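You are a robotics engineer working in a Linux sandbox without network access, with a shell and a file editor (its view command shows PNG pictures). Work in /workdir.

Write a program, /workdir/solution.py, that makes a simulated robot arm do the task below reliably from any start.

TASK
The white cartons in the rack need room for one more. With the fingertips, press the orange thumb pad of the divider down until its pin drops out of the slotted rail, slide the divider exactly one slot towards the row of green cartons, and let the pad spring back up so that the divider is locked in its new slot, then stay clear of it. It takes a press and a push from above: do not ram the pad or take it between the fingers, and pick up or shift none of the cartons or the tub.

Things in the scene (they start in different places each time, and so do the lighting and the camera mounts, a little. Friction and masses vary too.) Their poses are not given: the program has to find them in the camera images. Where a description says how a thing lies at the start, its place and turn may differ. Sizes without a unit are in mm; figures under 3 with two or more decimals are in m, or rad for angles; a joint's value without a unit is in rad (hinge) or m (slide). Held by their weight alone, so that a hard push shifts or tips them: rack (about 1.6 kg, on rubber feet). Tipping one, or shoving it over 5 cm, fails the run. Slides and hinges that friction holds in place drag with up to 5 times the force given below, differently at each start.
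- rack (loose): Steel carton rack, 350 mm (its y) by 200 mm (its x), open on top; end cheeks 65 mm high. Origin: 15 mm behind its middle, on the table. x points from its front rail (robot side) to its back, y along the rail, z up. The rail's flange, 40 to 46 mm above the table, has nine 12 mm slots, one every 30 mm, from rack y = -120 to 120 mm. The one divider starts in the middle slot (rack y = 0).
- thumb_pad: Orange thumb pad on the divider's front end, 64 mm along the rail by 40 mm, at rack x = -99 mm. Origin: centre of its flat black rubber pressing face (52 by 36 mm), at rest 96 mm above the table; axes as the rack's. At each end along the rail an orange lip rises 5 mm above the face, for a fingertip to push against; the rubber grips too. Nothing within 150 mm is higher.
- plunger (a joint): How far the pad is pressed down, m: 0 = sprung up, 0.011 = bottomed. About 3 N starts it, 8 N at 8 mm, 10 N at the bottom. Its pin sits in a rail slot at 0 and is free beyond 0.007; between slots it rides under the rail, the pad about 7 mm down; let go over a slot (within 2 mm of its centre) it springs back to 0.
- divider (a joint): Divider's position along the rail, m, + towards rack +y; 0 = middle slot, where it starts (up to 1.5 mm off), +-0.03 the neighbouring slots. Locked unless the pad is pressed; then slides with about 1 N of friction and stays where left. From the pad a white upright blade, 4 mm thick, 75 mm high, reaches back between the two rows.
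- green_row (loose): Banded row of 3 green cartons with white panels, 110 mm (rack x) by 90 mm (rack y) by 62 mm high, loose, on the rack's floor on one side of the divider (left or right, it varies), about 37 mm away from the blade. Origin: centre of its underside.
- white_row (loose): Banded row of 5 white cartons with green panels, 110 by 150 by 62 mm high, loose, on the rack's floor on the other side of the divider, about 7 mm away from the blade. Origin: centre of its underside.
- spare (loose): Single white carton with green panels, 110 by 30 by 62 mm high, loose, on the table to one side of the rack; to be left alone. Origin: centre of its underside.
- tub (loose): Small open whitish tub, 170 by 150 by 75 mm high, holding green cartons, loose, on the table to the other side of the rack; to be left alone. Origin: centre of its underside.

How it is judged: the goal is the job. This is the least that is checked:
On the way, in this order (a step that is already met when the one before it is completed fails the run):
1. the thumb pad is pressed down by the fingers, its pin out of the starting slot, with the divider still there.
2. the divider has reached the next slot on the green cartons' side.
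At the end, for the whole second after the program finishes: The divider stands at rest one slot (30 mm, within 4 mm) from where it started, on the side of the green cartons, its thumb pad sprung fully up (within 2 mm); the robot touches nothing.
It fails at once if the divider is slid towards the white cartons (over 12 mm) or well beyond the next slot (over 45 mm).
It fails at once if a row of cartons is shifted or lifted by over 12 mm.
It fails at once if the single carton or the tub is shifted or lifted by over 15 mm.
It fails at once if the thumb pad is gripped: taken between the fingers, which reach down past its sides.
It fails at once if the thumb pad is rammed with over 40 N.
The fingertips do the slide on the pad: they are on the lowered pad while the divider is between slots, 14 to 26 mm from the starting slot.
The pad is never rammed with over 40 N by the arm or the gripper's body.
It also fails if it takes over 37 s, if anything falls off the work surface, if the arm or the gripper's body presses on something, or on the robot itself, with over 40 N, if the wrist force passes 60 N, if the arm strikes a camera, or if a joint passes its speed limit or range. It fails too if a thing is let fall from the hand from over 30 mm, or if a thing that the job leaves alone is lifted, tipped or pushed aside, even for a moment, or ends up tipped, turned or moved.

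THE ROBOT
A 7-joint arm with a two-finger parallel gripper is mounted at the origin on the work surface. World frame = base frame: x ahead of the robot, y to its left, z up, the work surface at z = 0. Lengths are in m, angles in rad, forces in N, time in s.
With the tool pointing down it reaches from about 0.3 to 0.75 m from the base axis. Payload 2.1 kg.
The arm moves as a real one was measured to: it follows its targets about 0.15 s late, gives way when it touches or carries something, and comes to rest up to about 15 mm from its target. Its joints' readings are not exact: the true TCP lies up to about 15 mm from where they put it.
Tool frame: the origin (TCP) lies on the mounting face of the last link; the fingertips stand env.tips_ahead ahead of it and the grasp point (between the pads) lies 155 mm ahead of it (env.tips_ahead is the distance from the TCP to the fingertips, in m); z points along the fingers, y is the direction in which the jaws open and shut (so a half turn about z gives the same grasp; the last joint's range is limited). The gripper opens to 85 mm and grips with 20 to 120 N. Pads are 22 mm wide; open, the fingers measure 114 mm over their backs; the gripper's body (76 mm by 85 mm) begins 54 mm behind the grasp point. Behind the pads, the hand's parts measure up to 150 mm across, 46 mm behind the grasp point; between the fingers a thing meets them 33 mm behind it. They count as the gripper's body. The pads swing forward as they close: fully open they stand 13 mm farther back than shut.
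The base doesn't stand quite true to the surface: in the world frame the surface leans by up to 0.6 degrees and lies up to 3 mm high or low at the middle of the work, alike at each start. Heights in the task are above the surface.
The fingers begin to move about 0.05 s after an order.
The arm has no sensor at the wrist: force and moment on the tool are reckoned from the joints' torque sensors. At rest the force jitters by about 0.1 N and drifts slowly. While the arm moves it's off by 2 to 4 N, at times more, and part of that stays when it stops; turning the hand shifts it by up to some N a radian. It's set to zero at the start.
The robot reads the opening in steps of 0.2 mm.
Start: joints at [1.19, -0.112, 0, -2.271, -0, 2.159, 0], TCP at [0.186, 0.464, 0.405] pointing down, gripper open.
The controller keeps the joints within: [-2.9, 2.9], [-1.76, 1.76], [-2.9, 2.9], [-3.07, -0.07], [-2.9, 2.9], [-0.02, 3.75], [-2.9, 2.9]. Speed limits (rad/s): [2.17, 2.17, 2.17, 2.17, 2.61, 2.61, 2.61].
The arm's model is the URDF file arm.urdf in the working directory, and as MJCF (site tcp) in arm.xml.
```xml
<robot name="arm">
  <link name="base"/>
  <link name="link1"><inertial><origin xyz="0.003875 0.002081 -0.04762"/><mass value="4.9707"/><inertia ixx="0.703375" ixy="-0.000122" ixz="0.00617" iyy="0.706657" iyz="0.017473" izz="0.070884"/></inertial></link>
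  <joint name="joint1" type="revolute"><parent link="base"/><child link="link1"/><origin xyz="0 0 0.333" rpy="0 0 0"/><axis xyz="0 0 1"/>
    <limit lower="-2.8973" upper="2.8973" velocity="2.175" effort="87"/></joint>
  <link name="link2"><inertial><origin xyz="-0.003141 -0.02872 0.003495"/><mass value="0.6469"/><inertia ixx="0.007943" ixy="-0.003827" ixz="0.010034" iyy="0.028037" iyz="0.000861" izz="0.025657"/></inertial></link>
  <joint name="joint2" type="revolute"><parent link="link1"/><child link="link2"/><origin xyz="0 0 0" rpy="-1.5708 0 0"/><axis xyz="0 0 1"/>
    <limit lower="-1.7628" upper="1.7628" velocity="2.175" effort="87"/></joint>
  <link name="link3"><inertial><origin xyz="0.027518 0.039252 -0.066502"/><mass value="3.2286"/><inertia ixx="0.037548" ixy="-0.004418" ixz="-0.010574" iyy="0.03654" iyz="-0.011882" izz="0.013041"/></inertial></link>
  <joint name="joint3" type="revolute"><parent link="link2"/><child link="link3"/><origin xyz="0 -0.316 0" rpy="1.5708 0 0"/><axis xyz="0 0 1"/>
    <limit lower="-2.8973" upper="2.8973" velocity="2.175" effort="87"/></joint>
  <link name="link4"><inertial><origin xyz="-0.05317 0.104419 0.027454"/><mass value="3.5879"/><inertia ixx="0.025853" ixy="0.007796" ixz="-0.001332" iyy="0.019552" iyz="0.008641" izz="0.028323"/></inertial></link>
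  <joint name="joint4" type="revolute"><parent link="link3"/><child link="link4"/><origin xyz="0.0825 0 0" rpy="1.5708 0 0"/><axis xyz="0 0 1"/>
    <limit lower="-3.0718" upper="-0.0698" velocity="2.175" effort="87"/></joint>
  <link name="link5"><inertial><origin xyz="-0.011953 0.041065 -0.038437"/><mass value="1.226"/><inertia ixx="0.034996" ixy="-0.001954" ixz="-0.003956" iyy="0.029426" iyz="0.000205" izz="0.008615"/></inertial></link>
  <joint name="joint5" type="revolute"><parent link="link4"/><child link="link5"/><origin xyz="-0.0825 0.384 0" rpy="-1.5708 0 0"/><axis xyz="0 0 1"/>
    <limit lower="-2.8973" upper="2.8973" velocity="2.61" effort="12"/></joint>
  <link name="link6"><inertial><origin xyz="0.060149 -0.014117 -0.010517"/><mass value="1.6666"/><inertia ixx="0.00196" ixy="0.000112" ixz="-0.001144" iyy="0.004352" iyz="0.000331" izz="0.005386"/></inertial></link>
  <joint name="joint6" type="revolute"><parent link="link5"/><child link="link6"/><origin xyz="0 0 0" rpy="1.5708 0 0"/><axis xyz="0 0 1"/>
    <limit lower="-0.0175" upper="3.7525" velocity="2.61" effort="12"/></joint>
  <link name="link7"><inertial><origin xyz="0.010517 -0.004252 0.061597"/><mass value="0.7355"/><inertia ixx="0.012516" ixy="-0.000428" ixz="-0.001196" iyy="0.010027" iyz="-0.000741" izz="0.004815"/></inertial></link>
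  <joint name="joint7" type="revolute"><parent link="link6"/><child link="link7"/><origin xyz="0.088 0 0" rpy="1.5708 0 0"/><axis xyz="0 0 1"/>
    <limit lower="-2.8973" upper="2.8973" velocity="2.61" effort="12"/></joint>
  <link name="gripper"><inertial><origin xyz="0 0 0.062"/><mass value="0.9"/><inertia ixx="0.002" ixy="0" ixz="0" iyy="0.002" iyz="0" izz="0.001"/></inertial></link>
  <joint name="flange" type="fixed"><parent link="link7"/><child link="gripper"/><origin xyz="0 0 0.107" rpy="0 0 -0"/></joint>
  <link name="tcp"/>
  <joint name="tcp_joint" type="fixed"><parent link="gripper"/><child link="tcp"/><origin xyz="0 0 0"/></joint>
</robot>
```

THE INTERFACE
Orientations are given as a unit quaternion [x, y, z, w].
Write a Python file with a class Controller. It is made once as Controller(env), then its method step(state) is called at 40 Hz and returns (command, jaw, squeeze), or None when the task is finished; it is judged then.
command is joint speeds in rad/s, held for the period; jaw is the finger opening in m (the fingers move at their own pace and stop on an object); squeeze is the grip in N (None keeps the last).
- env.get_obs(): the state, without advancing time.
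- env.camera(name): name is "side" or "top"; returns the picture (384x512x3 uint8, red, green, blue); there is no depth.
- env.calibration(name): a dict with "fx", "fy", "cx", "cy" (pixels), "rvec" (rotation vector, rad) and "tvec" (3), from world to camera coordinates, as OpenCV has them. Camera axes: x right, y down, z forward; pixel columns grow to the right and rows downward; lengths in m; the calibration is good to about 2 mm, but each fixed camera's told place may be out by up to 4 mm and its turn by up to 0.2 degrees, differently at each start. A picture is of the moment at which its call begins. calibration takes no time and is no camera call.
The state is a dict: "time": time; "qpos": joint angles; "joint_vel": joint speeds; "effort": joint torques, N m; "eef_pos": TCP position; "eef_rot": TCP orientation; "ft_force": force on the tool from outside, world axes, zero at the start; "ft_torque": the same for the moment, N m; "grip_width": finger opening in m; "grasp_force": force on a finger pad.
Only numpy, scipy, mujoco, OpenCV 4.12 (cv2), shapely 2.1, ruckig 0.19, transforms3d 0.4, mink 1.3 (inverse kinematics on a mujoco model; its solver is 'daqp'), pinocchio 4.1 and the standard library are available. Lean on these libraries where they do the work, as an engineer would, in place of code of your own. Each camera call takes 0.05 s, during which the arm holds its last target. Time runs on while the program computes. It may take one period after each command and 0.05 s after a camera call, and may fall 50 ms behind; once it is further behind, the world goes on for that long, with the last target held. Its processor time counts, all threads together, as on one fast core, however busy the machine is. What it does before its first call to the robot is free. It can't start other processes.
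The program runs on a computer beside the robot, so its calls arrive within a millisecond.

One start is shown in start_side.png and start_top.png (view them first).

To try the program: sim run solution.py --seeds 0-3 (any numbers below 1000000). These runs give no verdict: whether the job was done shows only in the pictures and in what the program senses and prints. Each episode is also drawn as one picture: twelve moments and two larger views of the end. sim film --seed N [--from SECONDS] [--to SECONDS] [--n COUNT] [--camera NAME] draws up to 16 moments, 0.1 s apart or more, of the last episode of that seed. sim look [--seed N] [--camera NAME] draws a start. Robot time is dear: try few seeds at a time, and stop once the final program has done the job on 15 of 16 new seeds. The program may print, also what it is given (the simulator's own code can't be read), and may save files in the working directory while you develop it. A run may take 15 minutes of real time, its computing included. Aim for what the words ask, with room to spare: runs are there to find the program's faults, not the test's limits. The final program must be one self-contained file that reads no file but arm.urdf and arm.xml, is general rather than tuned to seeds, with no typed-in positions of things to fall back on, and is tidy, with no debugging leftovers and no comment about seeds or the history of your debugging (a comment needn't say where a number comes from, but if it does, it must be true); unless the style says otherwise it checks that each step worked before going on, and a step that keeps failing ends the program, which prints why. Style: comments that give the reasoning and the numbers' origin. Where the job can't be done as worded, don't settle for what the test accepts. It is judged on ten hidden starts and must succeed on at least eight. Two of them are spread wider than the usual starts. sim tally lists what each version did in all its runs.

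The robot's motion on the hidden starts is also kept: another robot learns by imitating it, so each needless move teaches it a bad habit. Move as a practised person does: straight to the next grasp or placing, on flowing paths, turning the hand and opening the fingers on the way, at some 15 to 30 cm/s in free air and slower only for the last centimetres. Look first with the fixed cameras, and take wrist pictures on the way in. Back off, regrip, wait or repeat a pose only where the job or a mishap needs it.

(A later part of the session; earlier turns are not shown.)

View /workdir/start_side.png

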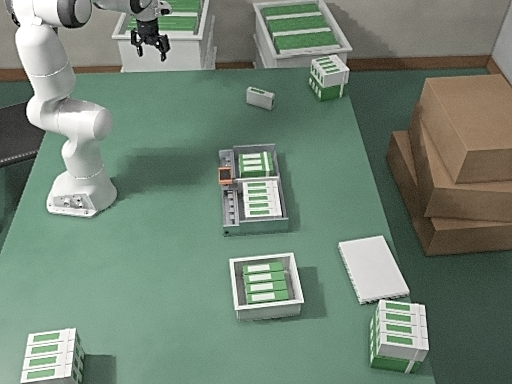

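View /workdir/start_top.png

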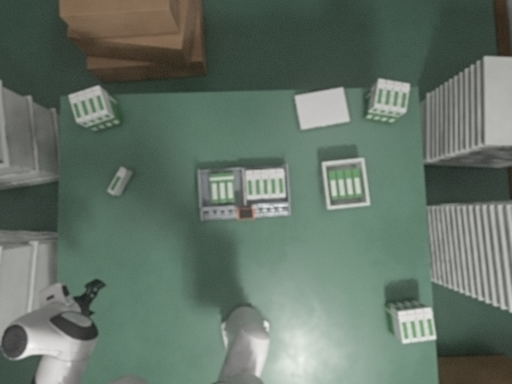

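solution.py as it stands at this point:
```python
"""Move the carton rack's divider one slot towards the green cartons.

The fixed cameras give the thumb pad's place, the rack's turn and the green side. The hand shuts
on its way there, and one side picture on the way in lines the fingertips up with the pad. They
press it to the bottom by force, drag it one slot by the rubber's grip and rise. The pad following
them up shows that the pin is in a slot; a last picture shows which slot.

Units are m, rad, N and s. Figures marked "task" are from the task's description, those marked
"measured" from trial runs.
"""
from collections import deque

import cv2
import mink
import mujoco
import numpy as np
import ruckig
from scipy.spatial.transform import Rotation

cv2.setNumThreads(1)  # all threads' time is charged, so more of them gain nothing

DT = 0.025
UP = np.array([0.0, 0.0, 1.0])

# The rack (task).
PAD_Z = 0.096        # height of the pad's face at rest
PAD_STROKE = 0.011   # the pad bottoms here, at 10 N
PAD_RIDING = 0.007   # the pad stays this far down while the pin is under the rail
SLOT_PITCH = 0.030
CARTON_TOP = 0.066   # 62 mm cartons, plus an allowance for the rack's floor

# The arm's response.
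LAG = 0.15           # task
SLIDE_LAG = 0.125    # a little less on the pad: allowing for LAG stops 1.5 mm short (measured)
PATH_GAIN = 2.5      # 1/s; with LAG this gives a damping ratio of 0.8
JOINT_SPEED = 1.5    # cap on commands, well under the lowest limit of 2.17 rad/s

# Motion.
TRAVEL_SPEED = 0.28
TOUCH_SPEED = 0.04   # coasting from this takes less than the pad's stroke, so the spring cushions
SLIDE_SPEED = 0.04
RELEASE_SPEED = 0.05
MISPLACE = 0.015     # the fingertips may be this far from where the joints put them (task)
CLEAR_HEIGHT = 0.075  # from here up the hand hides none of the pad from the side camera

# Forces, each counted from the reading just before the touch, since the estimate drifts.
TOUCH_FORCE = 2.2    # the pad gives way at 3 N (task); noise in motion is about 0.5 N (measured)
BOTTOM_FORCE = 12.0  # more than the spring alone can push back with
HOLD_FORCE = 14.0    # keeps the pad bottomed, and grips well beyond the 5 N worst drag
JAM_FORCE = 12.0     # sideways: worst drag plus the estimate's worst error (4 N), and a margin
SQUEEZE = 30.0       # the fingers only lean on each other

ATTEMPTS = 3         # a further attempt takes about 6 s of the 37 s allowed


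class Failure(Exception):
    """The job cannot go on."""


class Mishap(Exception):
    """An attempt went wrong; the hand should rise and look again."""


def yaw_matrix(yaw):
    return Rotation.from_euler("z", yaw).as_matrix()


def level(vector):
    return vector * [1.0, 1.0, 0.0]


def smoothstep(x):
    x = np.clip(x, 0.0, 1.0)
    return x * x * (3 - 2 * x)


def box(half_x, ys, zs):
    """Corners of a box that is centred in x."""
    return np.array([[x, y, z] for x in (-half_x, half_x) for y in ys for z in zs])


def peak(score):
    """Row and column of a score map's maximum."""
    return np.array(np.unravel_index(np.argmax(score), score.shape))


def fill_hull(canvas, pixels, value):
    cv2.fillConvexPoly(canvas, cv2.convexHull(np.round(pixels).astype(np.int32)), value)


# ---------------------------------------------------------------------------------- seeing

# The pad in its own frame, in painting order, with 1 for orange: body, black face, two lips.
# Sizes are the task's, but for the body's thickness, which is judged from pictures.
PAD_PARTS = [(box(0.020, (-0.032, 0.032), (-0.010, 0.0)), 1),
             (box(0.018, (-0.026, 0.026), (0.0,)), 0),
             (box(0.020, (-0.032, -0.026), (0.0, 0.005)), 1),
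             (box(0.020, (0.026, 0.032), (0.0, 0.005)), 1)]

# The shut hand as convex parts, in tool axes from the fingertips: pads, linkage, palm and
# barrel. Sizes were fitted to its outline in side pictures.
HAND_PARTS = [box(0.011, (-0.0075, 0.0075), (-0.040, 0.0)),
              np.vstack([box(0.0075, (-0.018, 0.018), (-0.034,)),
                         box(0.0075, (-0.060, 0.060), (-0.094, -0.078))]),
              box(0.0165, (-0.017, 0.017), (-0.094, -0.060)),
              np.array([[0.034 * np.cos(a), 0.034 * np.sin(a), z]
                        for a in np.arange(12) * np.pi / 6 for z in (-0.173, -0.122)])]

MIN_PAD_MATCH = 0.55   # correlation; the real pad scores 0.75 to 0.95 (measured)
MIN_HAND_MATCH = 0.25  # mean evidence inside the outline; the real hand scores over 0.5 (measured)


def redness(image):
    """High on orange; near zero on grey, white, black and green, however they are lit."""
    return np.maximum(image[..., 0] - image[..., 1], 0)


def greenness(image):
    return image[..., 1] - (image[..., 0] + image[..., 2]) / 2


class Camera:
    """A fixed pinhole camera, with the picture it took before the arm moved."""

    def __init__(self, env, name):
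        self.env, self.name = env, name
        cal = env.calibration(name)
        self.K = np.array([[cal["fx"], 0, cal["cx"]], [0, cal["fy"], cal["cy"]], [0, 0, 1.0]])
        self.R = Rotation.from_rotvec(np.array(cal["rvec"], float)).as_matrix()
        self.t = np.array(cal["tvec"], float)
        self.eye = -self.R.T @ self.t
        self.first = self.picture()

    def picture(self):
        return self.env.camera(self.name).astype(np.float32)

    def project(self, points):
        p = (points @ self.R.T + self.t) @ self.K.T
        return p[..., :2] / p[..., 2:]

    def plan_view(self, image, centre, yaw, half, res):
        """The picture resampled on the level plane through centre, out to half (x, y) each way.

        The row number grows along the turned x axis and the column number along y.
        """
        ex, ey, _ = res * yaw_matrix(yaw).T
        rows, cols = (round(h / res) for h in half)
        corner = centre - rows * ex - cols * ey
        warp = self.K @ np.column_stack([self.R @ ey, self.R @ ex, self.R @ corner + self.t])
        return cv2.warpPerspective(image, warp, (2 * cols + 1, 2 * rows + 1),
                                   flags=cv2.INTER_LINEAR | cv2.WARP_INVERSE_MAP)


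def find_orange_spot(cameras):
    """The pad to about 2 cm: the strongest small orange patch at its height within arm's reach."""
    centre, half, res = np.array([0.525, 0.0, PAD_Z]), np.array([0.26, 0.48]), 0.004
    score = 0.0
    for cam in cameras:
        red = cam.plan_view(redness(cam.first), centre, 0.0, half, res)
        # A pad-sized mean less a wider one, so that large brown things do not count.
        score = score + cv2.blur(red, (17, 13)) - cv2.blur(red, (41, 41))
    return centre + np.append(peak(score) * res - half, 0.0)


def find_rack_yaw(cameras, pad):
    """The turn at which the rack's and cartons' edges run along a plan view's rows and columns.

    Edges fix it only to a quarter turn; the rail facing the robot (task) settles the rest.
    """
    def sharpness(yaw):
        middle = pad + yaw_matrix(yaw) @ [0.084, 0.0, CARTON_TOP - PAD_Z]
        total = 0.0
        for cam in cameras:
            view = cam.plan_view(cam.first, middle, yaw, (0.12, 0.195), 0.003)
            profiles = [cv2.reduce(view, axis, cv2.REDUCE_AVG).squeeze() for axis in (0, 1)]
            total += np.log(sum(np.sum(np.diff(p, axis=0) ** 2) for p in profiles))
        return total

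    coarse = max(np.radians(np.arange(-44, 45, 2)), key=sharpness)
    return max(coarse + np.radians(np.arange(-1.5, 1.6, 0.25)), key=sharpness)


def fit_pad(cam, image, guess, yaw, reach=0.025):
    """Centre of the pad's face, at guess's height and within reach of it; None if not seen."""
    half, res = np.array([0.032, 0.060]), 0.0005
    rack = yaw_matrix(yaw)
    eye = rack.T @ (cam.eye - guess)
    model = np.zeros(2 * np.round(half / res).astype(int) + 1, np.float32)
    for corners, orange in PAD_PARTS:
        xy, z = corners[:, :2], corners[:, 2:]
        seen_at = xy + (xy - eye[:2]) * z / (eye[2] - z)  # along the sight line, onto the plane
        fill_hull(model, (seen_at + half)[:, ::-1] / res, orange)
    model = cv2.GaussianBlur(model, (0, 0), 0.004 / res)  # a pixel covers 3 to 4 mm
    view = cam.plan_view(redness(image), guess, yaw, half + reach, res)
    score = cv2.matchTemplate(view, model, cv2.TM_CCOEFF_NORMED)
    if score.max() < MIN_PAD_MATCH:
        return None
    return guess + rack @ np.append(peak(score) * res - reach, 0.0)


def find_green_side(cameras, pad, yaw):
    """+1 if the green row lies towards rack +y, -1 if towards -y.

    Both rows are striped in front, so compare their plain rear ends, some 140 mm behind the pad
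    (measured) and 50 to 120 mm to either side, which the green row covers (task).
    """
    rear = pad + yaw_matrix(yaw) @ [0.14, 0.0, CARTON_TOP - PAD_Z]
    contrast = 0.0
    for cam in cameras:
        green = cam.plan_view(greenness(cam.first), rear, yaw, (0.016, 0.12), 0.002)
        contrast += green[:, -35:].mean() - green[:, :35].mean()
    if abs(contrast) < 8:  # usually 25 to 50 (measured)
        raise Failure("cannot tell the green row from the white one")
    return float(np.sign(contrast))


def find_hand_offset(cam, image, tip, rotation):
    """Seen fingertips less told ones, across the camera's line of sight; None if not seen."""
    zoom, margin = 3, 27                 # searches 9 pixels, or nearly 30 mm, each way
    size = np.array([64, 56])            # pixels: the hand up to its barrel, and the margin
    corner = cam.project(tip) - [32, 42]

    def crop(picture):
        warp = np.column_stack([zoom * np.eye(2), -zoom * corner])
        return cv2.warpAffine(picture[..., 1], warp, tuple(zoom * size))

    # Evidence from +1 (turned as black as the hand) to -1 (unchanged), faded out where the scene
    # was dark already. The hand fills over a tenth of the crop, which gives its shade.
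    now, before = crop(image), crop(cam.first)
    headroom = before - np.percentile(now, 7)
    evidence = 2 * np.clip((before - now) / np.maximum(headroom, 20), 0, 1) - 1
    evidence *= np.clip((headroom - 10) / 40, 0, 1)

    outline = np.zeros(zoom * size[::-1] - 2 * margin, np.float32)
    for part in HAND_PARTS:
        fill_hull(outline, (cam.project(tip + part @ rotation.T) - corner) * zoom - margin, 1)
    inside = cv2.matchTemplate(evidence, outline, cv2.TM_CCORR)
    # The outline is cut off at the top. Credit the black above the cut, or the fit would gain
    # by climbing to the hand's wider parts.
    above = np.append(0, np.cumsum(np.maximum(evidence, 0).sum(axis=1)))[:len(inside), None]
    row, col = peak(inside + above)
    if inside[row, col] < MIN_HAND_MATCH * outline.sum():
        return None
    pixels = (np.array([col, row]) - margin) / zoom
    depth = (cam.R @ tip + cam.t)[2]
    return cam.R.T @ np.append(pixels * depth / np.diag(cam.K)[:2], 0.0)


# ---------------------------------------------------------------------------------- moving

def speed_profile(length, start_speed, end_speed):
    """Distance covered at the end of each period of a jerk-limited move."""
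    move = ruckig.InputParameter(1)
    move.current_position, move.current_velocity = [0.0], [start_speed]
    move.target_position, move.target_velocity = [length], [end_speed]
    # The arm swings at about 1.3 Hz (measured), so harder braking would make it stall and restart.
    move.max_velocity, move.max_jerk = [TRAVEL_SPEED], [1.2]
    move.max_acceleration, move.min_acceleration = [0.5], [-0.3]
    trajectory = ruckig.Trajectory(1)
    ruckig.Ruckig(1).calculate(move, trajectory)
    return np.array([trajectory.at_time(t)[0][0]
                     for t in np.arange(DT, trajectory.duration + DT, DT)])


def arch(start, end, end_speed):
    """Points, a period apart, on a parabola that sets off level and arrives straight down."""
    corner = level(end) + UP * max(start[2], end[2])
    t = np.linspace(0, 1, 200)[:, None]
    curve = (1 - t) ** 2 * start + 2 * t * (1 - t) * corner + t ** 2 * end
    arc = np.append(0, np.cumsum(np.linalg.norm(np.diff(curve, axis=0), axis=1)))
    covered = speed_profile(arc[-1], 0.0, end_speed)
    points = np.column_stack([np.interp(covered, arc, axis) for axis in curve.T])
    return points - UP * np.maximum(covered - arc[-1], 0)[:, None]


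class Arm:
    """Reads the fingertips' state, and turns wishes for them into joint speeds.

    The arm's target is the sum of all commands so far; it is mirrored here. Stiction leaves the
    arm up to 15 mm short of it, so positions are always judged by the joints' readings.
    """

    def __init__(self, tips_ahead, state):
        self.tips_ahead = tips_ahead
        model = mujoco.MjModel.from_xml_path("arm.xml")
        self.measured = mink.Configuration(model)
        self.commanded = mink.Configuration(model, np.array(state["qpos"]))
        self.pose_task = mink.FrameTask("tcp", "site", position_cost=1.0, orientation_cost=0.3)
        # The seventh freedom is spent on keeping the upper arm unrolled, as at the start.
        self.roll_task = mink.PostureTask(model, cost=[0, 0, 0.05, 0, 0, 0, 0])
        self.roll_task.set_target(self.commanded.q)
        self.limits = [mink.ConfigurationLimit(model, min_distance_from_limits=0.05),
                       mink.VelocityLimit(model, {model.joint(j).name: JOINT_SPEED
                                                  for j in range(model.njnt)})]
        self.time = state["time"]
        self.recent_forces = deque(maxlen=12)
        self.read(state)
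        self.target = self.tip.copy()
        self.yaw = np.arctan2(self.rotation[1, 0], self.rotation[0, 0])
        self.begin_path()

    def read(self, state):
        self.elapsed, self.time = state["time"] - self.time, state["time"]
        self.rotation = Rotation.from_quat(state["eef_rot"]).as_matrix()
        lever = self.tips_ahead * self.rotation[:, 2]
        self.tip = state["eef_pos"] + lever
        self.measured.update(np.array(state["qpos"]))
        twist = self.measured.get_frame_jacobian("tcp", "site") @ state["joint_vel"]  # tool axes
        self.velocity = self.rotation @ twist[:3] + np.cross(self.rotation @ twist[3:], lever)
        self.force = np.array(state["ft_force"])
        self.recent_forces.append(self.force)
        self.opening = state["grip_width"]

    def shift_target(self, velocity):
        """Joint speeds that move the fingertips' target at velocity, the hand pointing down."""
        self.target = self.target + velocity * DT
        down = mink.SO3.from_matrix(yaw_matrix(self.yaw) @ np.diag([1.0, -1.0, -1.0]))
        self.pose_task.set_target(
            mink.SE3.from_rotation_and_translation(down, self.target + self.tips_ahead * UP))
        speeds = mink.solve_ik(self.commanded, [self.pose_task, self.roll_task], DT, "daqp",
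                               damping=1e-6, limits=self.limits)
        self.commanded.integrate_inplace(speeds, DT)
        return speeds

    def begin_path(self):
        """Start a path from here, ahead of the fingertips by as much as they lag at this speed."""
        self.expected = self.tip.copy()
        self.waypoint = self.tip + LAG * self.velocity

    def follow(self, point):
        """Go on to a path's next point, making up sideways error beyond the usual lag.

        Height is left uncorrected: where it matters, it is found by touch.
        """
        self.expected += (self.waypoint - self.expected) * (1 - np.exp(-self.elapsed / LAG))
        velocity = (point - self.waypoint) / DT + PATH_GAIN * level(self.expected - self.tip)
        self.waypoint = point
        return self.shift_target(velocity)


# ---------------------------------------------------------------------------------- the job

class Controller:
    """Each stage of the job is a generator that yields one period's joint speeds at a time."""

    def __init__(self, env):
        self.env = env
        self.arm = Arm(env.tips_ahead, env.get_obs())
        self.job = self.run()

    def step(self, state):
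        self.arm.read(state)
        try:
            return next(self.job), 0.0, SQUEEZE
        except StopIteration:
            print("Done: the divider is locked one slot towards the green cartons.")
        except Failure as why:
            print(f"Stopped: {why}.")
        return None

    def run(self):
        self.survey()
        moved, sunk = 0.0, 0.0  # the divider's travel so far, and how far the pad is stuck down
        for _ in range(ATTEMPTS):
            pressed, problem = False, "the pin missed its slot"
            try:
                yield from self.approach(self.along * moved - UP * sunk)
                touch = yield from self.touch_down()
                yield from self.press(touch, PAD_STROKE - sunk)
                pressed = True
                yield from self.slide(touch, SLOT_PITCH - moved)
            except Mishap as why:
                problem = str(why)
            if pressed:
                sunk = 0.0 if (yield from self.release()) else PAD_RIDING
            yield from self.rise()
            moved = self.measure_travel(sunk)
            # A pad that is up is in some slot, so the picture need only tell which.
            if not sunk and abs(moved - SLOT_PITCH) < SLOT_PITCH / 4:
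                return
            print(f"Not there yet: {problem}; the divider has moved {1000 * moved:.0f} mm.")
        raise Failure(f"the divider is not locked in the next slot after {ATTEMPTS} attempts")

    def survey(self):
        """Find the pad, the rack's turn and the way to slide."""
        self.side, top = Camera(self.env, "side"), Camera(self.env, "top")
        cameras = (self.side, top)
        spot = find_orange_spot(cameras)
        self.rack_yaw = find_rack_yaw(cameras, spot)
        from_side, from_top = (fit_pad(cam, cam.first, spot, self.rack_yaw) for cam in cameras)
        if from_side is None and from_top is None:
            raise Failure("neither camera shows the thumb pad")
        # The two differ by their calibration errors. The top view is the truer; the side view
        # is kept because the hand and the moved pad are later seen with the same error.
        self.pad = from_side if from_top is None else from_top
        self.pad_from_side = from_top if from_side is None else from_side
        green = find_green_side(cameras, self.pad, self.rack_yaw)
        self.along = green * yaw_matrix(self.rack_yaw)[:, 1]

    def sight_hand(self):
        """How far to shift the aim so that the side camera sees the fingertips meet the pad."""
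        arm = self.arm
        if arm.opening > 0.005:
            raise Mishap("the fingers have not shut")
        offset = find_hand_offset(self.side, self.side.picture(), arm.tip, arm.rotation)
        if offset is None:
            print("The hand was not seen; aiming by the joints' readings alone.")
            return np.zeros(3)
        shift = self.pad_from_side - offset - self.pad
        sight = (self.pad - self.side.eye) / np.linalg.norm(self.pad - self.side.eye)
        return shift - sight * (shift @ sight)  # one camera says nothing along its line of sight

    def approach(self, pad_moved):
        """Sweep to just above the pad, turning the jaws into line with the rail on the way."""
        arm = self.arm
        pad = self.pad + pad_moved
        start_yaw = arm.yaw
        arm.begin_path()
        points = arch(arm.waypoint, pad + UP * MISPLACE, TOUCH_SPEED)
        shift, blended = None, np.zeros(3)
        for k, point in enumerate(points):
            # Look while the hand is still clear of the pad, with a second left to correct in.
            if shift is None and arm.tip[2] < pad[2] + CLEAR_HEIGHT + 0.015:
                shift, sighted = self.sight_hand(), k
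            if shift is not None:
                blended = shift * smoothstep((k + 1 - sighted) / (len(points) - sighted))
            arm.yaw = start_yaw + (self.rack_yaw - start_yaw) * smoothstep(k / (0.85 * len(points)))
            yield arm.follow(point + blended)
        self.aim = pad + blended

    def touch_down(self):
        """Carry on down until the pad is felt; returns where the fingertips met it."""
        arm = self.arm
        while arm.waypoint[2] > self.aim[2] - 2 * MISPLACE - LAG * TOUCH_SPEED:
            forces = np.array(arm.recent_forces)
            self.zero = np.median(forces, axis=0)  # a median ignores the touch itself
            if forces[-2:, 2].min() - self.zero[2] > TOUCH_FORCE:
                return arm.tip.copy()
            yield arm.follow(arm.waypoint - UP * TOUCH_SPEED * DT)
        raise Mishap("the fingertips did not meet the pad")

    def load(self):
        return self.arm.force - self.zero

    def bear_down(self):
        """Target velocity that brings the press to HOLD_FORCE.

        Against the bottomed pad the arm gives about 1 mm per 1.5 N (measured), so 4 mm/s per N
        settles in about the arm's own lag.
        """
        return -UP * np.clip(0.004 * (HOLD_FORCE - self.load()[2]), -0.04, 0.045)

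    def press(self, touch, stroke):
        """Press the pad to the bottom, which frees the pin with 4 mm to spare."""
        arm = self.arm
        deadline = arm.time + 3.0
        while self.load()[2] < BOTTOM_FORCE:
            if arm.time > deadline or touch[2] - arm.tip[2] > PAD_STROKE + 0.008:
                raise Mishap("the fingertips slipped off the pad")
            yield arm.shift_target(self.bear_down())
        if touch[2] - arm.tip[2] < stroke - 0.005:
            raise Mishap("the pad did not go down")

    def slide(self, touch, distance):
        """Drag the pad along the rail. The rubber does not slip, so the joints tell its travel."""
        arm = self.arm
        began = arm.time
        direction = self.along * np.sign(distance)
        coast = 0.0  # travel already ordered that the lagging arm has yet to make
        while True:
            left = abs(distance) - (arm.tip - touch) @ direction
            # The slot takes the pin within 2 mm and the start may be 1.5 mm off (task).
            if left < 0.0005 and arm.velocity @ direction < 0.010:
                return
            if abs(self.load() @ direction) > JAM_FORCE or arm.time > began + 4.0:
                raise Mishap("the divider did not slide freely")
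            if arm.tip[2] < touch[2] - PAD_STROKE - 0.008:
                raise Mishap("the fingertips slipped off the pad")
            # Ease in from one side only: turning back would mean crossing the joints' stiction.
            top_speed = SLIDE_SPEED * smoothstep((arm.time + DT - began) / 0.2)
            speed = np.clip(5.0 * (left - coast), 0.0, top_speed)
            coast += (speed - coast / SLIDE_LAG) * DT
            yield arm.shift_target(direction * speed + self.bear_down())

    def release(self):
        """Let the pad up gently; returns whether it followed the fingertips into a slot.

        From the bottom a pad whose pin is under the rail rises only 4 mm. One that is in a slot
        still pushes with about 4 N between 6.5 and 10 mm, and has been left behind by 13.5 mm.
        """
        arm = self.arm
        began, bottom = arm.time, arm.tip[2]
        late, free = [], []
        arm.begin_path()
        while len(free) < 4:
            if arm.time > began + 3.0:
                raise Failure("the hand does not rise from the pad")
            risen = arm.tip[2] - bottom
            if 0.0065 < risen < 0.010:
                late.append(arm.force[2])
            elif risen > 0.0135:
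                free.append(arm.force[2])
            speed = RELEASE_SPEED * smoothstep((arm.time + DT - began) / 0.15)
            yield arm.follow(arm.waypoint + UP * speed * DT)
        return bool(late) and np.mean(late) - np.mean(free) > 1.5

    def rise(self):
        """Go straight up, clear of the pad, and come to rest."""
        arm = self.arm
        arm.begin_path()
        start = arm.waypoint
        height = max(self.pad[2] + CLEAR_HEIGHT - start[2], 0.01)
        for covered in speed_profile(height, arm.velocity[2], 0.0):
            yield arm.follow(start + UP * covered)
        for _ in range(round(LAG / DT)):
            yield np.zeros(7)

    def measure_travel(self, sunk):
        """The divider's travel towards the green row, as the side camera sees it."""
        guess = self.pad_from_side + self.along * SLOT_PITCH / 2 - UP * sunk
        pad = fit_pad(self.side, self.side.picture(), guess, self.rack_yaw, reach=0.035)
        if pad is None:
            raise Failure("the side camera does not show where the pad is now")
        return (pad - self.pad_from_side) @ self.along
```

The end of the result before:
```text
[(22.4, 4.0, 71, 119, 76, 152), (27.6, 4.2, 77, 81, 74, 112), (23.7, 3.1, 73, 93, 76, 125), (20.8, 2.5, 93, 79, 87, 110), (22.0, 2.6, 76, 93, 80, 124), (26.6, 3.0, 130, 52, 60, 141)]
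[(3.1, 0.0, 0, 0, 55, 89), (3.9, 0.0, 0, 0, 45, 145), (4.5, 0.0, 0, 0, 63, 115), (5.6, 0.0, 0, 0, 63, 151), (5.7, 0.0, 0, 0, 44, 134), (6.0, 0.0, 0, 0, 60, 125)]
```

```bash
cd /workdir; python3 - <<'E'
s=open('solution.py').read()
def rep(a,b):
    global s
    assert s.count(a)==1,a
    s=s.replace(a,b)
rep('''        Against the bottomed pad the arm gives about 1 mm per 1.5 N (measured), so 4 mm/s per N
        settles in about the arm's own lag.''','''        Against the bottomed pad the arm gives about 1 mm per N (measured), so 4 mm/s per N
        settles in a quarter of a second, slowly enough for the arm's lag.''')
rep('''            print("Done: the divider is locked one slot towards the green cartons.")
''','''            pass
''')
rep('''SLOT_PITCH / 4:
''','''SLOT_PITCH / 4:
                print(f"Done: the divider is locked {1000 * moved:.1f} mm nearer the green row.")
''')
rep("return next(self.job), 0.0, SQUEEZE\n        except StopIteration:\n            pass\n        except Failure as why:\n            print(f\"Stopped: {why}.\")\n        return None\n",
"speeds = next(self.job, None)\n        except Failure as why:\n            print(f\"Stopped: {why}.\")\n            return None\n        return None if speeds is None else (speeds, 0.0, SQUEEZE)  # the fingers stay shut\n")
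rep('''        self.job = self.run()
''','''        self.job = self.run()
        self.side = self.pad = self.pad_from_side = self.rack_yaw = self.along = None  # by survey
        self.aim = None   # where the joints' readings will put the fingertips when on the pad
        self.zero = None  # the force reading just before the touch
''')
open('solution.py','w').write(s)
E
sed -n '225,480p' solution.py; awk 'length>100' solution.py; sim run solution.py --seeds 1000-1007 | grep -v drawn
```

```text
        return cv2.warpAffine(picture[..., 1], warp, tuple(zoom * size))

    # Evidence from +1 (turned as black as the hand) to -1 (unchanged), faded out where the scene
    # was dark already. The hand fills over a tenth of the crop, which gives its shade.
    now, before = crop(image), crop(cam.first)
    headroom = before - np.percentile(now, 7)
    evidence = 2 * np.clip((before - now) / np.maximum(headroom, 20), 0, 1) - 1
    evidence *= np.clip((headroom - 10) / 40, 0, 1)

    outline = np.zeros(zoom * size[::-1] - 2 * margin, np.float32)
    for part in HAND_PARTS:
        fill_hull(outline, (cam.project(tip + part @ rotation.T) - corner) * zoom - margin, 1)
    inside = cv2.matchTemplate(evidence, outline, cv2.TM_CCORR)
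    # The outline is cut off at the top. Credit the black above the cut, or the fit would gain
    # by climbing to the hand's wider parts.
    above = np.append(0, np.cumsum(np.maximum(evidence, 0).sum(axis=1)))[:len(inside), None]
    row, col = peak(inside + above)
    if inside[row, col] < MIN_HAND_MATCH * outline.sum():
        return None
    pixels = (np.array([col, row]) - margin) / zoom
    depth = (cam.R @ tip + cam.t)[2]
    return cam.R.T @ np.append(pixels * depth / np.diag(cam.K)[:2], 0.0)


# ---------------------------------------------------------------------------------- moving

def speed_profile(length, start_speed, end_speed):
    """Distance covered at the end of each period of a jerk-limited move."""
    move = ruckig.InputParameter(1)
    move.current_position, move.current_velocity = [0.0], [start_speed]
    move.target_position, move.target_velocity = [length], [end_speed]
    # The arm swings at about 1.3 Hz (measured), so harder braking would make it stall and restart.
    move.max_velocity, move.max_jerk = [TRAVEL_SPEED], [1.2]
    move.max_acceleration, move.min_acceleration = [0.5], [-0.3]
    trajectory = ruckig.Trajectory(1)
    ruckig.Ruckig(1).calculate(move, trajectory)
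    return np.array([trajectory.at_time(t)[0][0]
                     for t in np.arange(DT, trajectory.duration + DT, DT)])


def arch(start, end, end_speed):
    """Points, a period apart, on a parabola that sets off level and arrives straight down."""
    corner = level(end) + UP * max(start[2], end[2])
    t = np.linspace(0, 1, 200)[:, None]
    curve = (1 - t) ** 2 * start + 2 * t * (1 - t) * corner + t ** 2 * end
    arc = np.append(0, np.cumsum(np.linalg.norm(np.diff(curve, axis=0), axis=1)))
    covered = speed_profile(arc[-1], 0.0, end_speed)
    points = np.column_stack([np.interp(covered, arc, axis) for axis in curve.T])
    return points - UP * np.maximum(covered - arc[-1], 0)[:, None]


class Arm:
    """Reads the fingertips' state, and turns wishes for them into joint speeds.

    The arm's target is the sum of all commands so far; it is mirrored here. Stiction leaves the
    arm up to 15 mm short of it, so positions are always judged by the joints' readings.
    """

    def __init__(self, tips_ahead, state):
        self.tips_ahead = tips_ahead
        model = mujoco.MjModel.from_xml_path("arm.xml")
        self.measured = mink.Configuration(model)
        self.commanded = mink.Configuration(model, np.array(state["qpos"]))
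        self.pose_task = mink.FrameTask("tcp", "site", position_cost=1.0, orientation_cost=0.3)
        # The seventh freedom is spent on keeping the upper arm unrolled, as at the start.
        self.roll_task = mink.PostureTask(model, cost=[0, 0, 0.05, 0, 0, 0, 0])
        self.roll_task.set_target(self.commanded.q)
        self.limits = [mink.ConfigurationLimit(model, min_distance_from_limits=0.05),
                       mink.VelocityLimit(model, {model.joint(j).name: JOINT_SPEED
                                                  for j in range(model.njnt)})]
        self.time = state["time"]
        self.recent_forces = deque(maxlen=12)
        self.read(state)
        self.target = self.tip.copy()
        self.yaw = np.arctan2(self.rotation[1, 0], self.rotation[0, 0])
        self.begin_path()

    def read(self, state):
        self.elapsed, self.time = state["time"] - self.time, state["time"]
        self.rotation = Rotation.from_quat(state["eef_rot"]).as_matrix()
        lever = self.tips_ahead * self.rotation[:, 2]
        self.tip = state["eef_pos"] + lever
        self.measured.update(np.array(state["qpos"]))
        twist = self.measured.get_frame_jacobian("tcp", "site") @ state["joint_vel"]  # tool axes
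        self.velocity = self.rotation @ twist[:3] + np.cross(self.rotation @ twist[3:], lever)
        self.force = np.array(state["ft_force"])
        self.recent_forces.append(self.force)
        self.opening = state["grip_width"]

    def shift_target(self, velocity):
        """Joint speeds that move the fingertips' target at velocity, the hand pointing down."""
        self.target = self.target + velocity * DT
        down = mink.SO3.from_matrix(yaw_matrix(self.yaw) @ np.diag([1.0, -1.0, -1.0]))
        self.pose_task.set_target(
            mink.SE3.from_rotation_and_translation(down, self.target + self.tips_ahead * UP))
        speeds = mink.solve_ik(self.commanded, [self.pose_task, self.roll_task], DT, "daqp",
                               damping=1e-6, limits=self.limits)
        self.commanded.integrate_inplace(speeds, DT)
        return speeds

    def begin_path(self):
        """Start a path from here, ahead of the fingertips by as much as they lag at this speed."""
        self.expected = self.tip.copy()
        self.waypoint = self.tip + LAG * self.velocity

    def follow(self, point):
        """Go on to a path's next point, making up sideways error beyond the usual lag.

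        Height is left uncorrected: where it matters, it is found by touch.
        """
        self.expected += (self.waypoint - self.expected) * (1 - np.exp(-self.elapsed / LAG))
        velocity = (point - self.waypoint) / DT + PATH_GAIN * level(self.expected - self.tip)
        self.waypoint = point
        return self.shift_target(velocity)


# ---------------------------------------------------------------------------------- the job

class Controller:
    """Each stage of the job is a generator that yields one period's joint speeds at a time."""

    def __init__(self, env):
        self.env = env
        self.arm = Arm(env.tips_ahead, env.get_obs())
        self.job = self.run()
        self.side = self.pad = self.pad_from_side = self.rack_yaw = self.along = None  # by survey
        self.aim = None   # where the joints' readings will put the fingertips when on the pad
        self.zero = None  # the force reading just before the touch

    def step(self, state):
        self.arm.read(state)
        try:
            speeds = next(self.job, None)
        except Failure as why:
            print(f"Stopped: {why}.")
            return None
        return None if speeds is None else (speeds, 0.0, SQUEEZE)  # the fingers stay shut

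    def run(self):
        self.survey()
        moved, sunk = 0.0, 0.0  # the divider's travel so far, and how far the pad is stuck down
        for _ in range(ATTEMPTS):
            pressed, problem = False, "the pin missed its slot"
            try:
                yield from self.approach(self.along * moved - UP * sunk)
                touch = yield from self.touch_down()
                yield from self.press(touch, PAD_STROKE - sunk)
                pressed = True
                yield from self.slide(touch, SLOT_PITCH - moved)
            except Mishap as why:
                problem = str(why)
            if pressed:
                sunk = 0.0 if (yield from self.release()) else PAD_RIDING
            yield from self.rise()
            moved = self.measure_travel(sunk)
            # A pad that is up is in some slot, so the picture need only tell which.
            if not sunk and abs(moved - SLOT_PITCH) < SLOT_PITCH / 4:
                print(f"Done: the divider is locked {1000 * moved:.1f} mm nearer the green row.")
                return
            print(f"Not there yet: {problem}; the divider has moved {1000 * moved:.0f} mm.")
        raise Failure(f"the divider is not locked in the next slot after {ATTEMPTS} attempts")

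    def survey(self):
        """Find the pad, the rack's turn and the way to slide."""
        self.side, top = Camera(self.env, "side"), Camera(self.env, "top")
        cameras = (self.side, top)
        spot = find_orange_spot(cameras)
        self.rack_yaw = find_rack_yaw(cameras, spot)
        from_side, from_top = (fit_pad(cam, cam.first, spot, self.rack_yaw) for cam in cameras)
        if from_side is None and from_top is None:
            raise Failure("neither camera shows the thumb pad")
        # The two differ by their calibration errors. The top view is the truer; the side view
        # is kept because the hand and the moved pad are later seen with the same error.
        self.pad = from_side if from_top is None else from_top
        self.pad_from_side = from_top if from_side is None else from_side
        green = find_green_side(cameras, self.pad, self.rack_yaw)
        self.along = green * yaw_matrix(self.rack_yaw)[:, 1]

    def sight_hand(self):
        """How far to shift the aim so that the side camera sees the fingertips meet the pad."""
        arm = self.arm
        if arm.opening > 0.005:
            raise Mishap("the fingers have not shut")
        offset = find_hand_offset(self.side, self.side.picture(), arm.tip, arm.rotation)
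        if offset is None:
            print("The hand was not seen; aiming by the joints' readings alone.")
            return np.zeros(3)
        shift = self.pad_from_side - offset - self.pad
        sight = (self.pad - self.side.eye) / np.linalg.norm(self.pad - self.side.eye)
        return shift - sight * (shift @ sight)  # one camera says nothing along its line of sight

    def approach(self, pad_moved):
        """Sweep to just above the pad, turning the jaws into line with the rail on the way."""
        arm = self.arm
        pad = self.pad + pad_moved
        start_yaw = arm.yaw
        arm.begin_path()
        points = arch(arm.waypoint, pad + UP * MISPLACE, TOUCH_SPEED)
        shift, blended = None, np.zeros(3)
        for k, point in enumerate(points):
            # Look while the hand is still clear of the pad, with a second left to correct in.
            if shift is None and arm.tip[2] < pad[2] + CLEAR_HEIGHT + 0.015:
                shift, sighted = self.sight_hand(), k
            if shift is not None:
                blended = shift * smoothstep((k + 1 - sighted) / (len(points) - sighted))
            arm.yaw = start_yaw + (self.rack_yaw - start_yaw) * smoothstep(k / (0.85 * len(points)))
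            yield arm.follow(point + blended)
        self.aim = pad + blended

    def touch_down(self):
        """Carry on down until the pad is felt; returns where the fingertips met it."""
        arm = self.arm
        while arm.waypoint[2] > self.aim[2] - 2 * MISPLACE - LAG * TOUCH_SPEED:
            forces = np.array(arm.recent_forces)
            self.zero = np.median(forces, axis=0)  # a median ignores the touch itself
            if forces[-2:, 2].min() - self.zero[2] > TOUCH_FORCE:
                return arm.tip.copy()
            yield arm.follow(arm.waypoint - UP * TOUCH_SPEED * DT)
        raise Mishap("the fingertips did not meet the pad")

    def load(self):
        return self.arm.force - self.zero

    def bear_down(self):
        """Target velocity that brings the press to HOLD_FORCE.

        Against the bottomed pad the arm gives about 1 mm per N (measured), so 4 mm/s per N
        settles in a quarter of a second, slowly enough for the arm's lag.
        """
        return -UP * np.clip(0.004 * (HOLD_FORCE - self.load()[2]), -0.04, 0.045)

    def press(self, touch, stroke):
        """Press the pad to the bottom, which frees the pin with 4 mm to spare."""
        arm = self.arm
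        deadline = arm.time + 3.0
        while self.load()[2] < BOTTOM_FORCE:
            if arm.time > deadline or touch[2] - arm.tip[2] > PAD_STROKE + 0.008:
                raise Mishap("the fingertips slipped off the pad")
            yield arm.shift_target(self.bear_down())
        if touch[2] - arm.tip[2] < stroke - 0.005:
            raise Mishap("the pad did not go down")

    def slide(self, touch, distance):
        """Drag the pad along the rail. The rubber does not slip, so the joints tell its travel."""
        arm = self.arm
        began = arm.time
        direction = self.along * np.sign(distance)
        coast = 0.0  # travel already ordered that the lagging arm has yet to make
        while True:
            left = abs(distance) - (arm.tip - touch) @ direction
            # The slot takes the pin within 2 mm and the start may be 1.5 mm off (task).
            if left < 0.0005 and arm.velocity @ direction < 0.010:
                return
            if abs(self.load() @ direction) > JAM_FORCE or arm.time > began + 4.0:
                raise Mishap("the divider did not slide freely")
            if arm.tip[2] < touch[2] - PAD_STROKE - 0.008:
seed 1000: ran (9.5 s)
  peaks (forces smoothed over 0.04 s; joint_speed as a share of its limit): {'wrist_N': 19.27, 'joint_speed': 0.3}
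  printed:
    Done: the divider is locked 30.0 mm nearer the green row.
seed 1001: ran (9.32 s)
  peaks (forces smoothed over 0.04 s; joint_speed as a share of its limit): {'wrist_N': 17.24, 'joint_speed': 0.37}
  printed:
    Done: the divider is locked 30.0 mm nearer the green row.
seed 1002: ran (9.45 s)
  peaks (forces smoothed over 0.04 s; joint_speed as a share of its limit): {'wrist_N': 17.53, 'joint_speed': 0.31}
  printed:
    Done: the divider is locked 30.0 mm nearer the green row.
seed 1003: ran (9.52 s)
  peaks (forces smoothed over 0.04 s; joint_speed as a share of its limit): {'wrist_N': 16.8, 'joint_speed': 0.33}
  printed:
    Done: the divider is locked 30.5 mm nearer the green row.
seed 1004: ran (10.1 s)
  peaks (forces smoothed over 0.04 s; joint_speed as a share of its limit): {'wrist_N': 19.06, 'joint_speed': 0.31}
  printed:
    Done: the divider is locked 29.0 mm nearer the green row.
seed 1005: ran (9.47 s)
  peaks (forces smoothed over 0.04 s; joint_speed as a share of its limit): {'wrist_N': 15.8, 'joint_speed': 0.28}
  printed:
    Done: the divider is locked 29.5 mm nearer the green row.
seed 1006: ran (9.5 s)
  peaks (forces smoothed over 0.04 s; joint_speed as a share of its limit): {'wrist_N': 19.35, 'joint_speed': 0.28}
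  printed:
    Done: the divider is locked 30.0 mm nearer the green row.
seed 1007: ran (9.75 s)
  peaks (forces smoothed over 0.04 s; joint_speed as a share of its limit): {'wrist_N': 16.14, 'joint_speed': 0.29}
  printed:
    Done: the divider is locked 30.0 mm nearer the green row.
8 run
```

```bash
cd /workdir; sim run solution.py --seeds 1008-1015 | grep -v -e drawn -e printed; cat > dev/ends.py <<'E'
import cv2,glob,numpy as np
T=[]
for s in range(1000,1016):
    im=cv2.imread(glob.glob(f'pics/film_*_{s}.png')[0]); a=im[0:225,0:300]; b=im[675:,600:]
    r=(b[130:290,220:420,2].astype('f4')-b[130:290,220:420,1]).clip(0); i,j=np.unravel_index(cv2.blur(r,(15,15)).argmax(),r.shape); i+=130;j+=220
    t=cv2.resize(b[i-65:i+70,j-35:j+95],None,fx=3.4,fy=3.4,interpolation=cv2.INTER_CUBIC); cv2.putText(t,str(s),(5,25),0,.8,(0,255,255),2); T.append(t)
cv2.imwrite('pics/ends.png',np.vstack([np.hstack(T[i:i+4]) for i in range(0,16,4)]))
E
python3 dev/ends.py; sim tally; sim film --seed 1012 --from 2.5 --to 8.5 --n 16 --camera side
```

View /workdir/pics/ends.png

```text
seed 1008: ran (9.2 s)
  peaks (forces smoothed over 0.04 s; joint_speed as a share of its limit): {'wrist_N': 15.0, 'joint_speed': 0.27}
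    Done: the divider is locked 30.5 mm nearer the green row.
seed 1009: ran (9.55 s)
  peaks (forces smoothed over 0.04 s; joint_speed as a share of its limit): {'wrist_N': 17.74, 'joint_speed': 0.33}
    Done: the divider is locked 30.0 mm nearer the green row.
seed 1010: ran (9.92 s)
  peaks (forces smoothed over 0.04 s; joint_speed as a share of its limit): {'wrist_N': 18.29, 'joint_speed': 0.36}
    Done: the divider is locked 29.5 mm nearer the green row.
seed 1011: ran (9.6 s)
  peaks (forces smoothed over 0.04 s; joint_speed as a share of its limit): {'wrist_N': 16.45, 'joint_speed': 0.33}
    Done: the divider is locked 30.0 mm nearer the green row.
seed 1012: ran (10.1 s)
  peaks (forces smoothed over 0.04 s; joint_speed as a share of its limit): {'wrist_N': 18.69, 'joint_speed': 0.28}
    Done: the divider is locked 29.5 mm nearer the green row.
seed 1013: ran (9.5 s)
  peaks (forces smoothed over 0.04 s; joint_speed as a share of its limit): {'wrist_N': 14.39, 'joint_speed': 0.32}
    Done: the divider is locked 30.5 mm nearer the green row.
seed 1014: ran (9.52 s)
  peaks (forces smoothed over 0.04 s; joint_speed as a share of its limit): {'wrist_N': 18.67, 'joint_speed': 0.32}
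    Done: the divider is locked 29.0 mm nearer the green row.
seed 1015: ran (9.5 s)
  peaks (forces smoothed over 0.04 s; joint_speed as a share of its limit): {'wrist_N': 19.18, 'joint_speed': 0.29}
    Done: the divider is locked 30.0 mm nearer the green row.
8 run
version 1, dev/grab.py: 2 runs, on seeds 0-1; peak wrist force 0 N, highest fall 0 mm, largest shift of a thing to be left alone 0 mm
version 2, dev/grab.py: 38 runs, on seeds 2-15,100-123; peak wrist force 0 N, highest fall 0 mm, largest shift of a thing to be left alone 0 mm
version 3, dev/exp1.py: 3 runs, on seeds 0-2; peak wrist force 21 N, highest fall 0 mm, largest shift of a thing to be left alone 0 mm
version 4, dev/logged.py: 3 runs, on seeds 2-4; peak wrist force 20 N, highest fall 0 mm, largest shift of a thing to be left alone 0 mm
version 5, dev/logged.py: 3 runs, on seeds 7-9; peak wrist force 19 N, highest fall 0 mm, largest shift of a thing to be left alone 0 mm
version 6, dev/faulty.py: 3 runs, on seeds 5-6,10; peak wrist force 20 N, highest fall 0 mm, largest shift of a thing to be left alone 0 mm
version 7, solution.py as it stands: 16 runs, on seeds 1000-1015; peak wrist force 19 N, highest fall 0 mm, largest shift of a thing to be left alone 0 mm
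picture: /workdir/pics/part_0_1012.png
```

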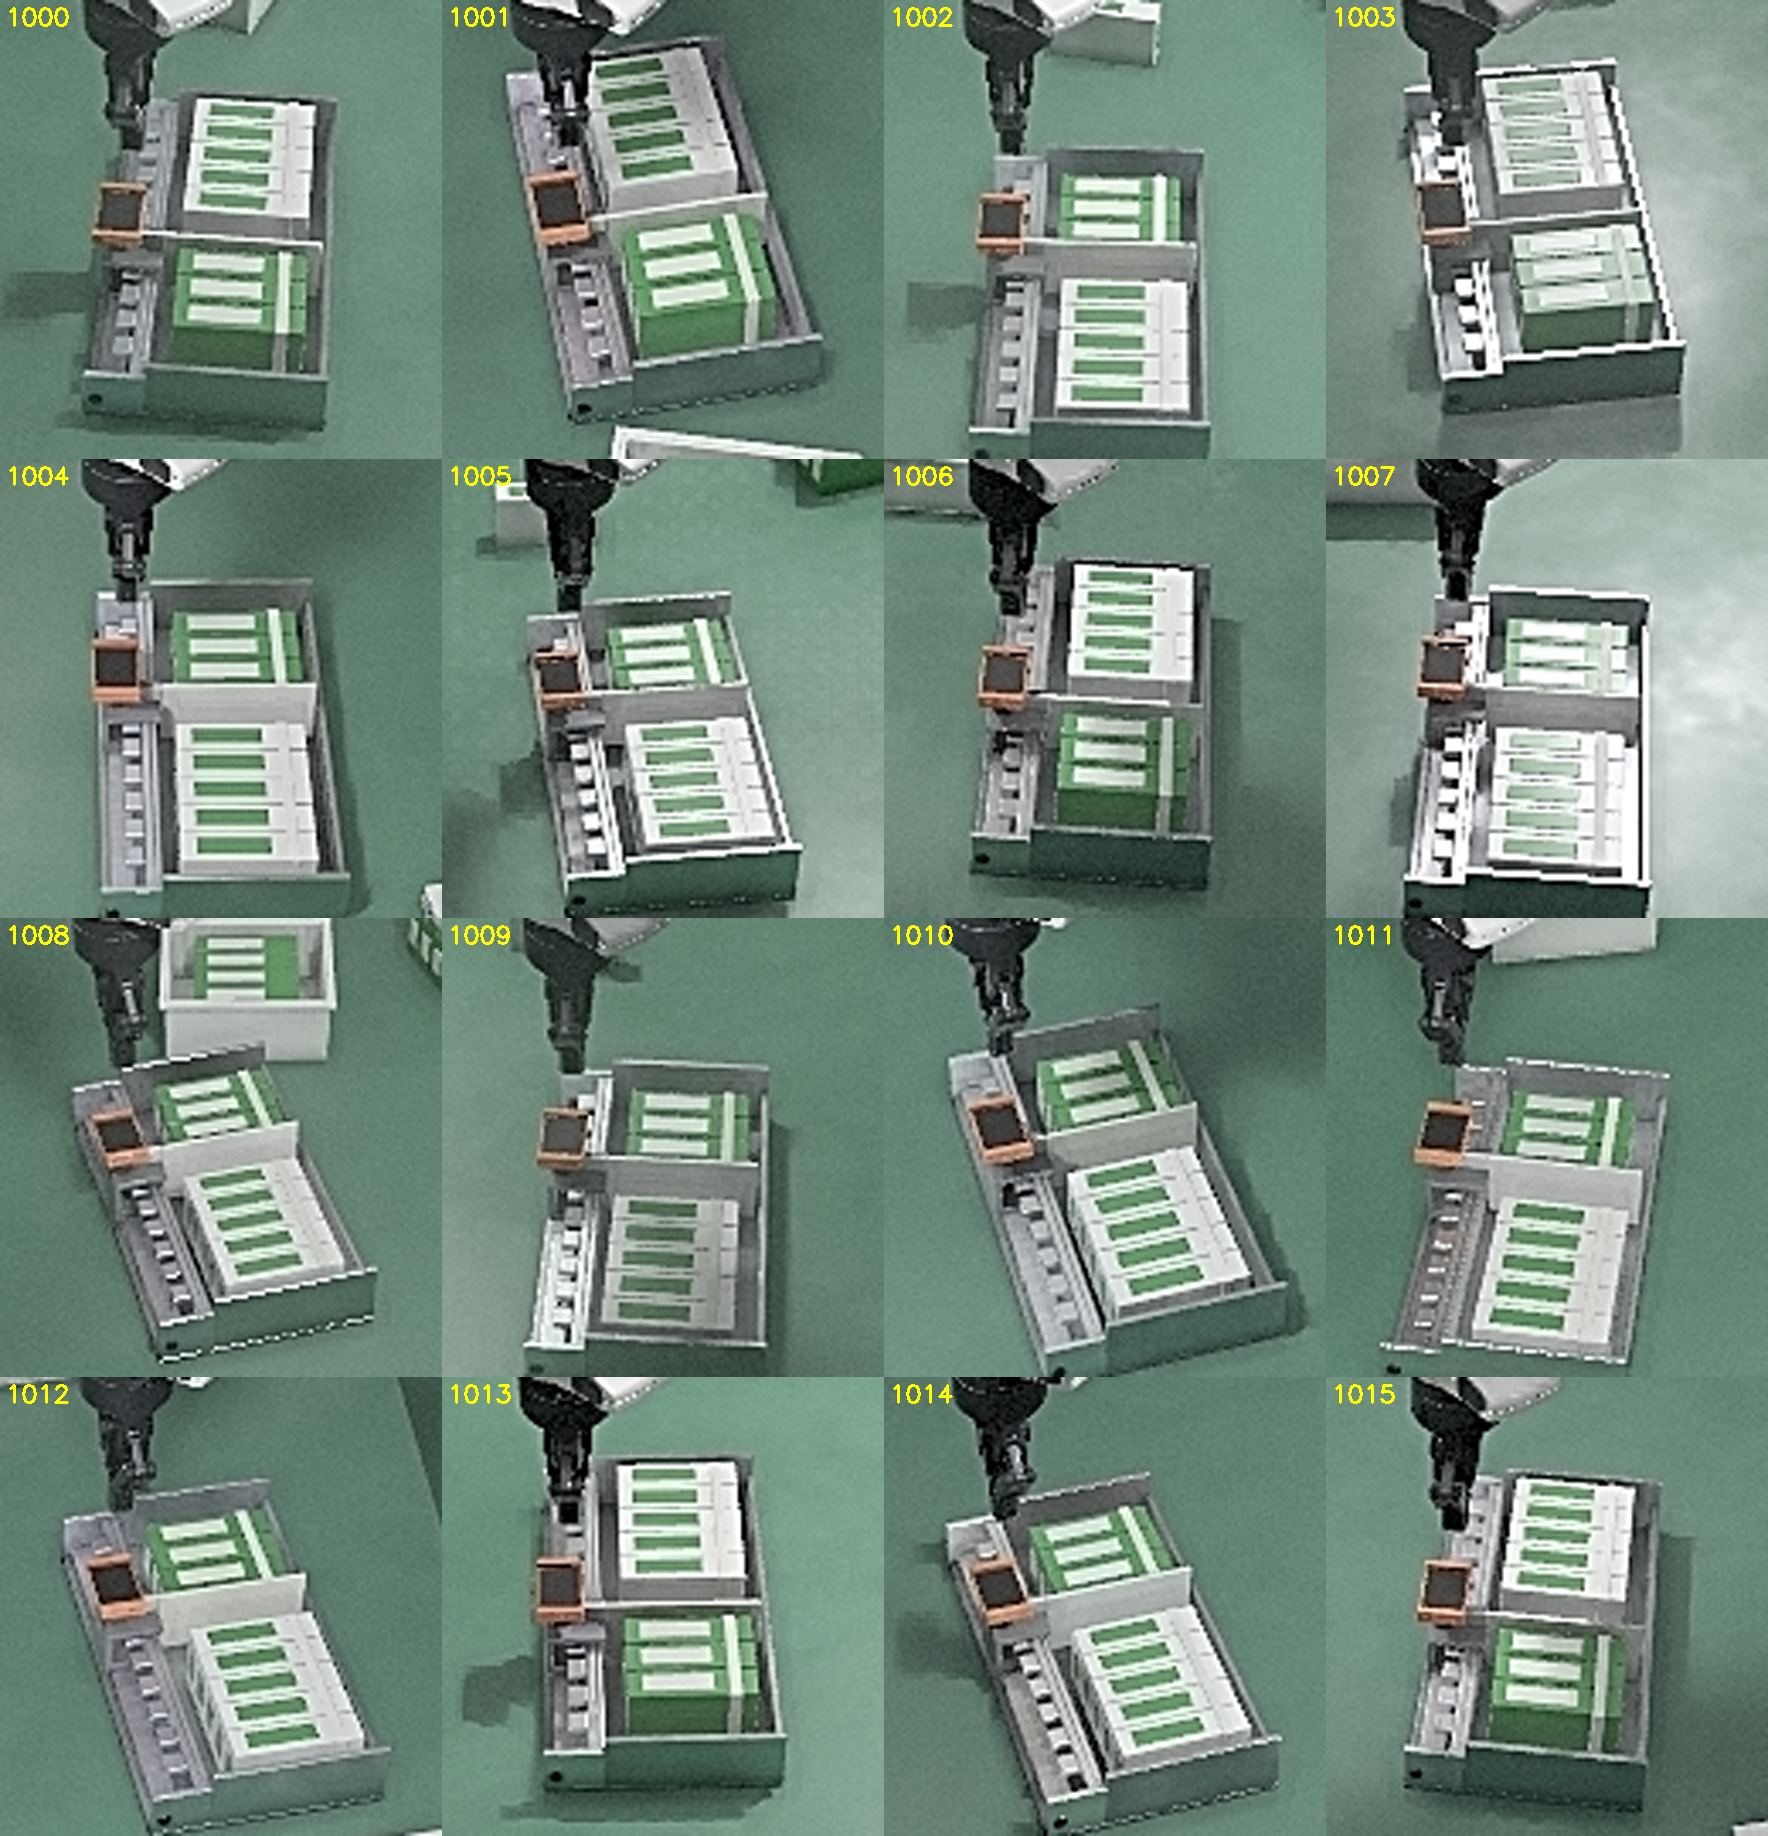

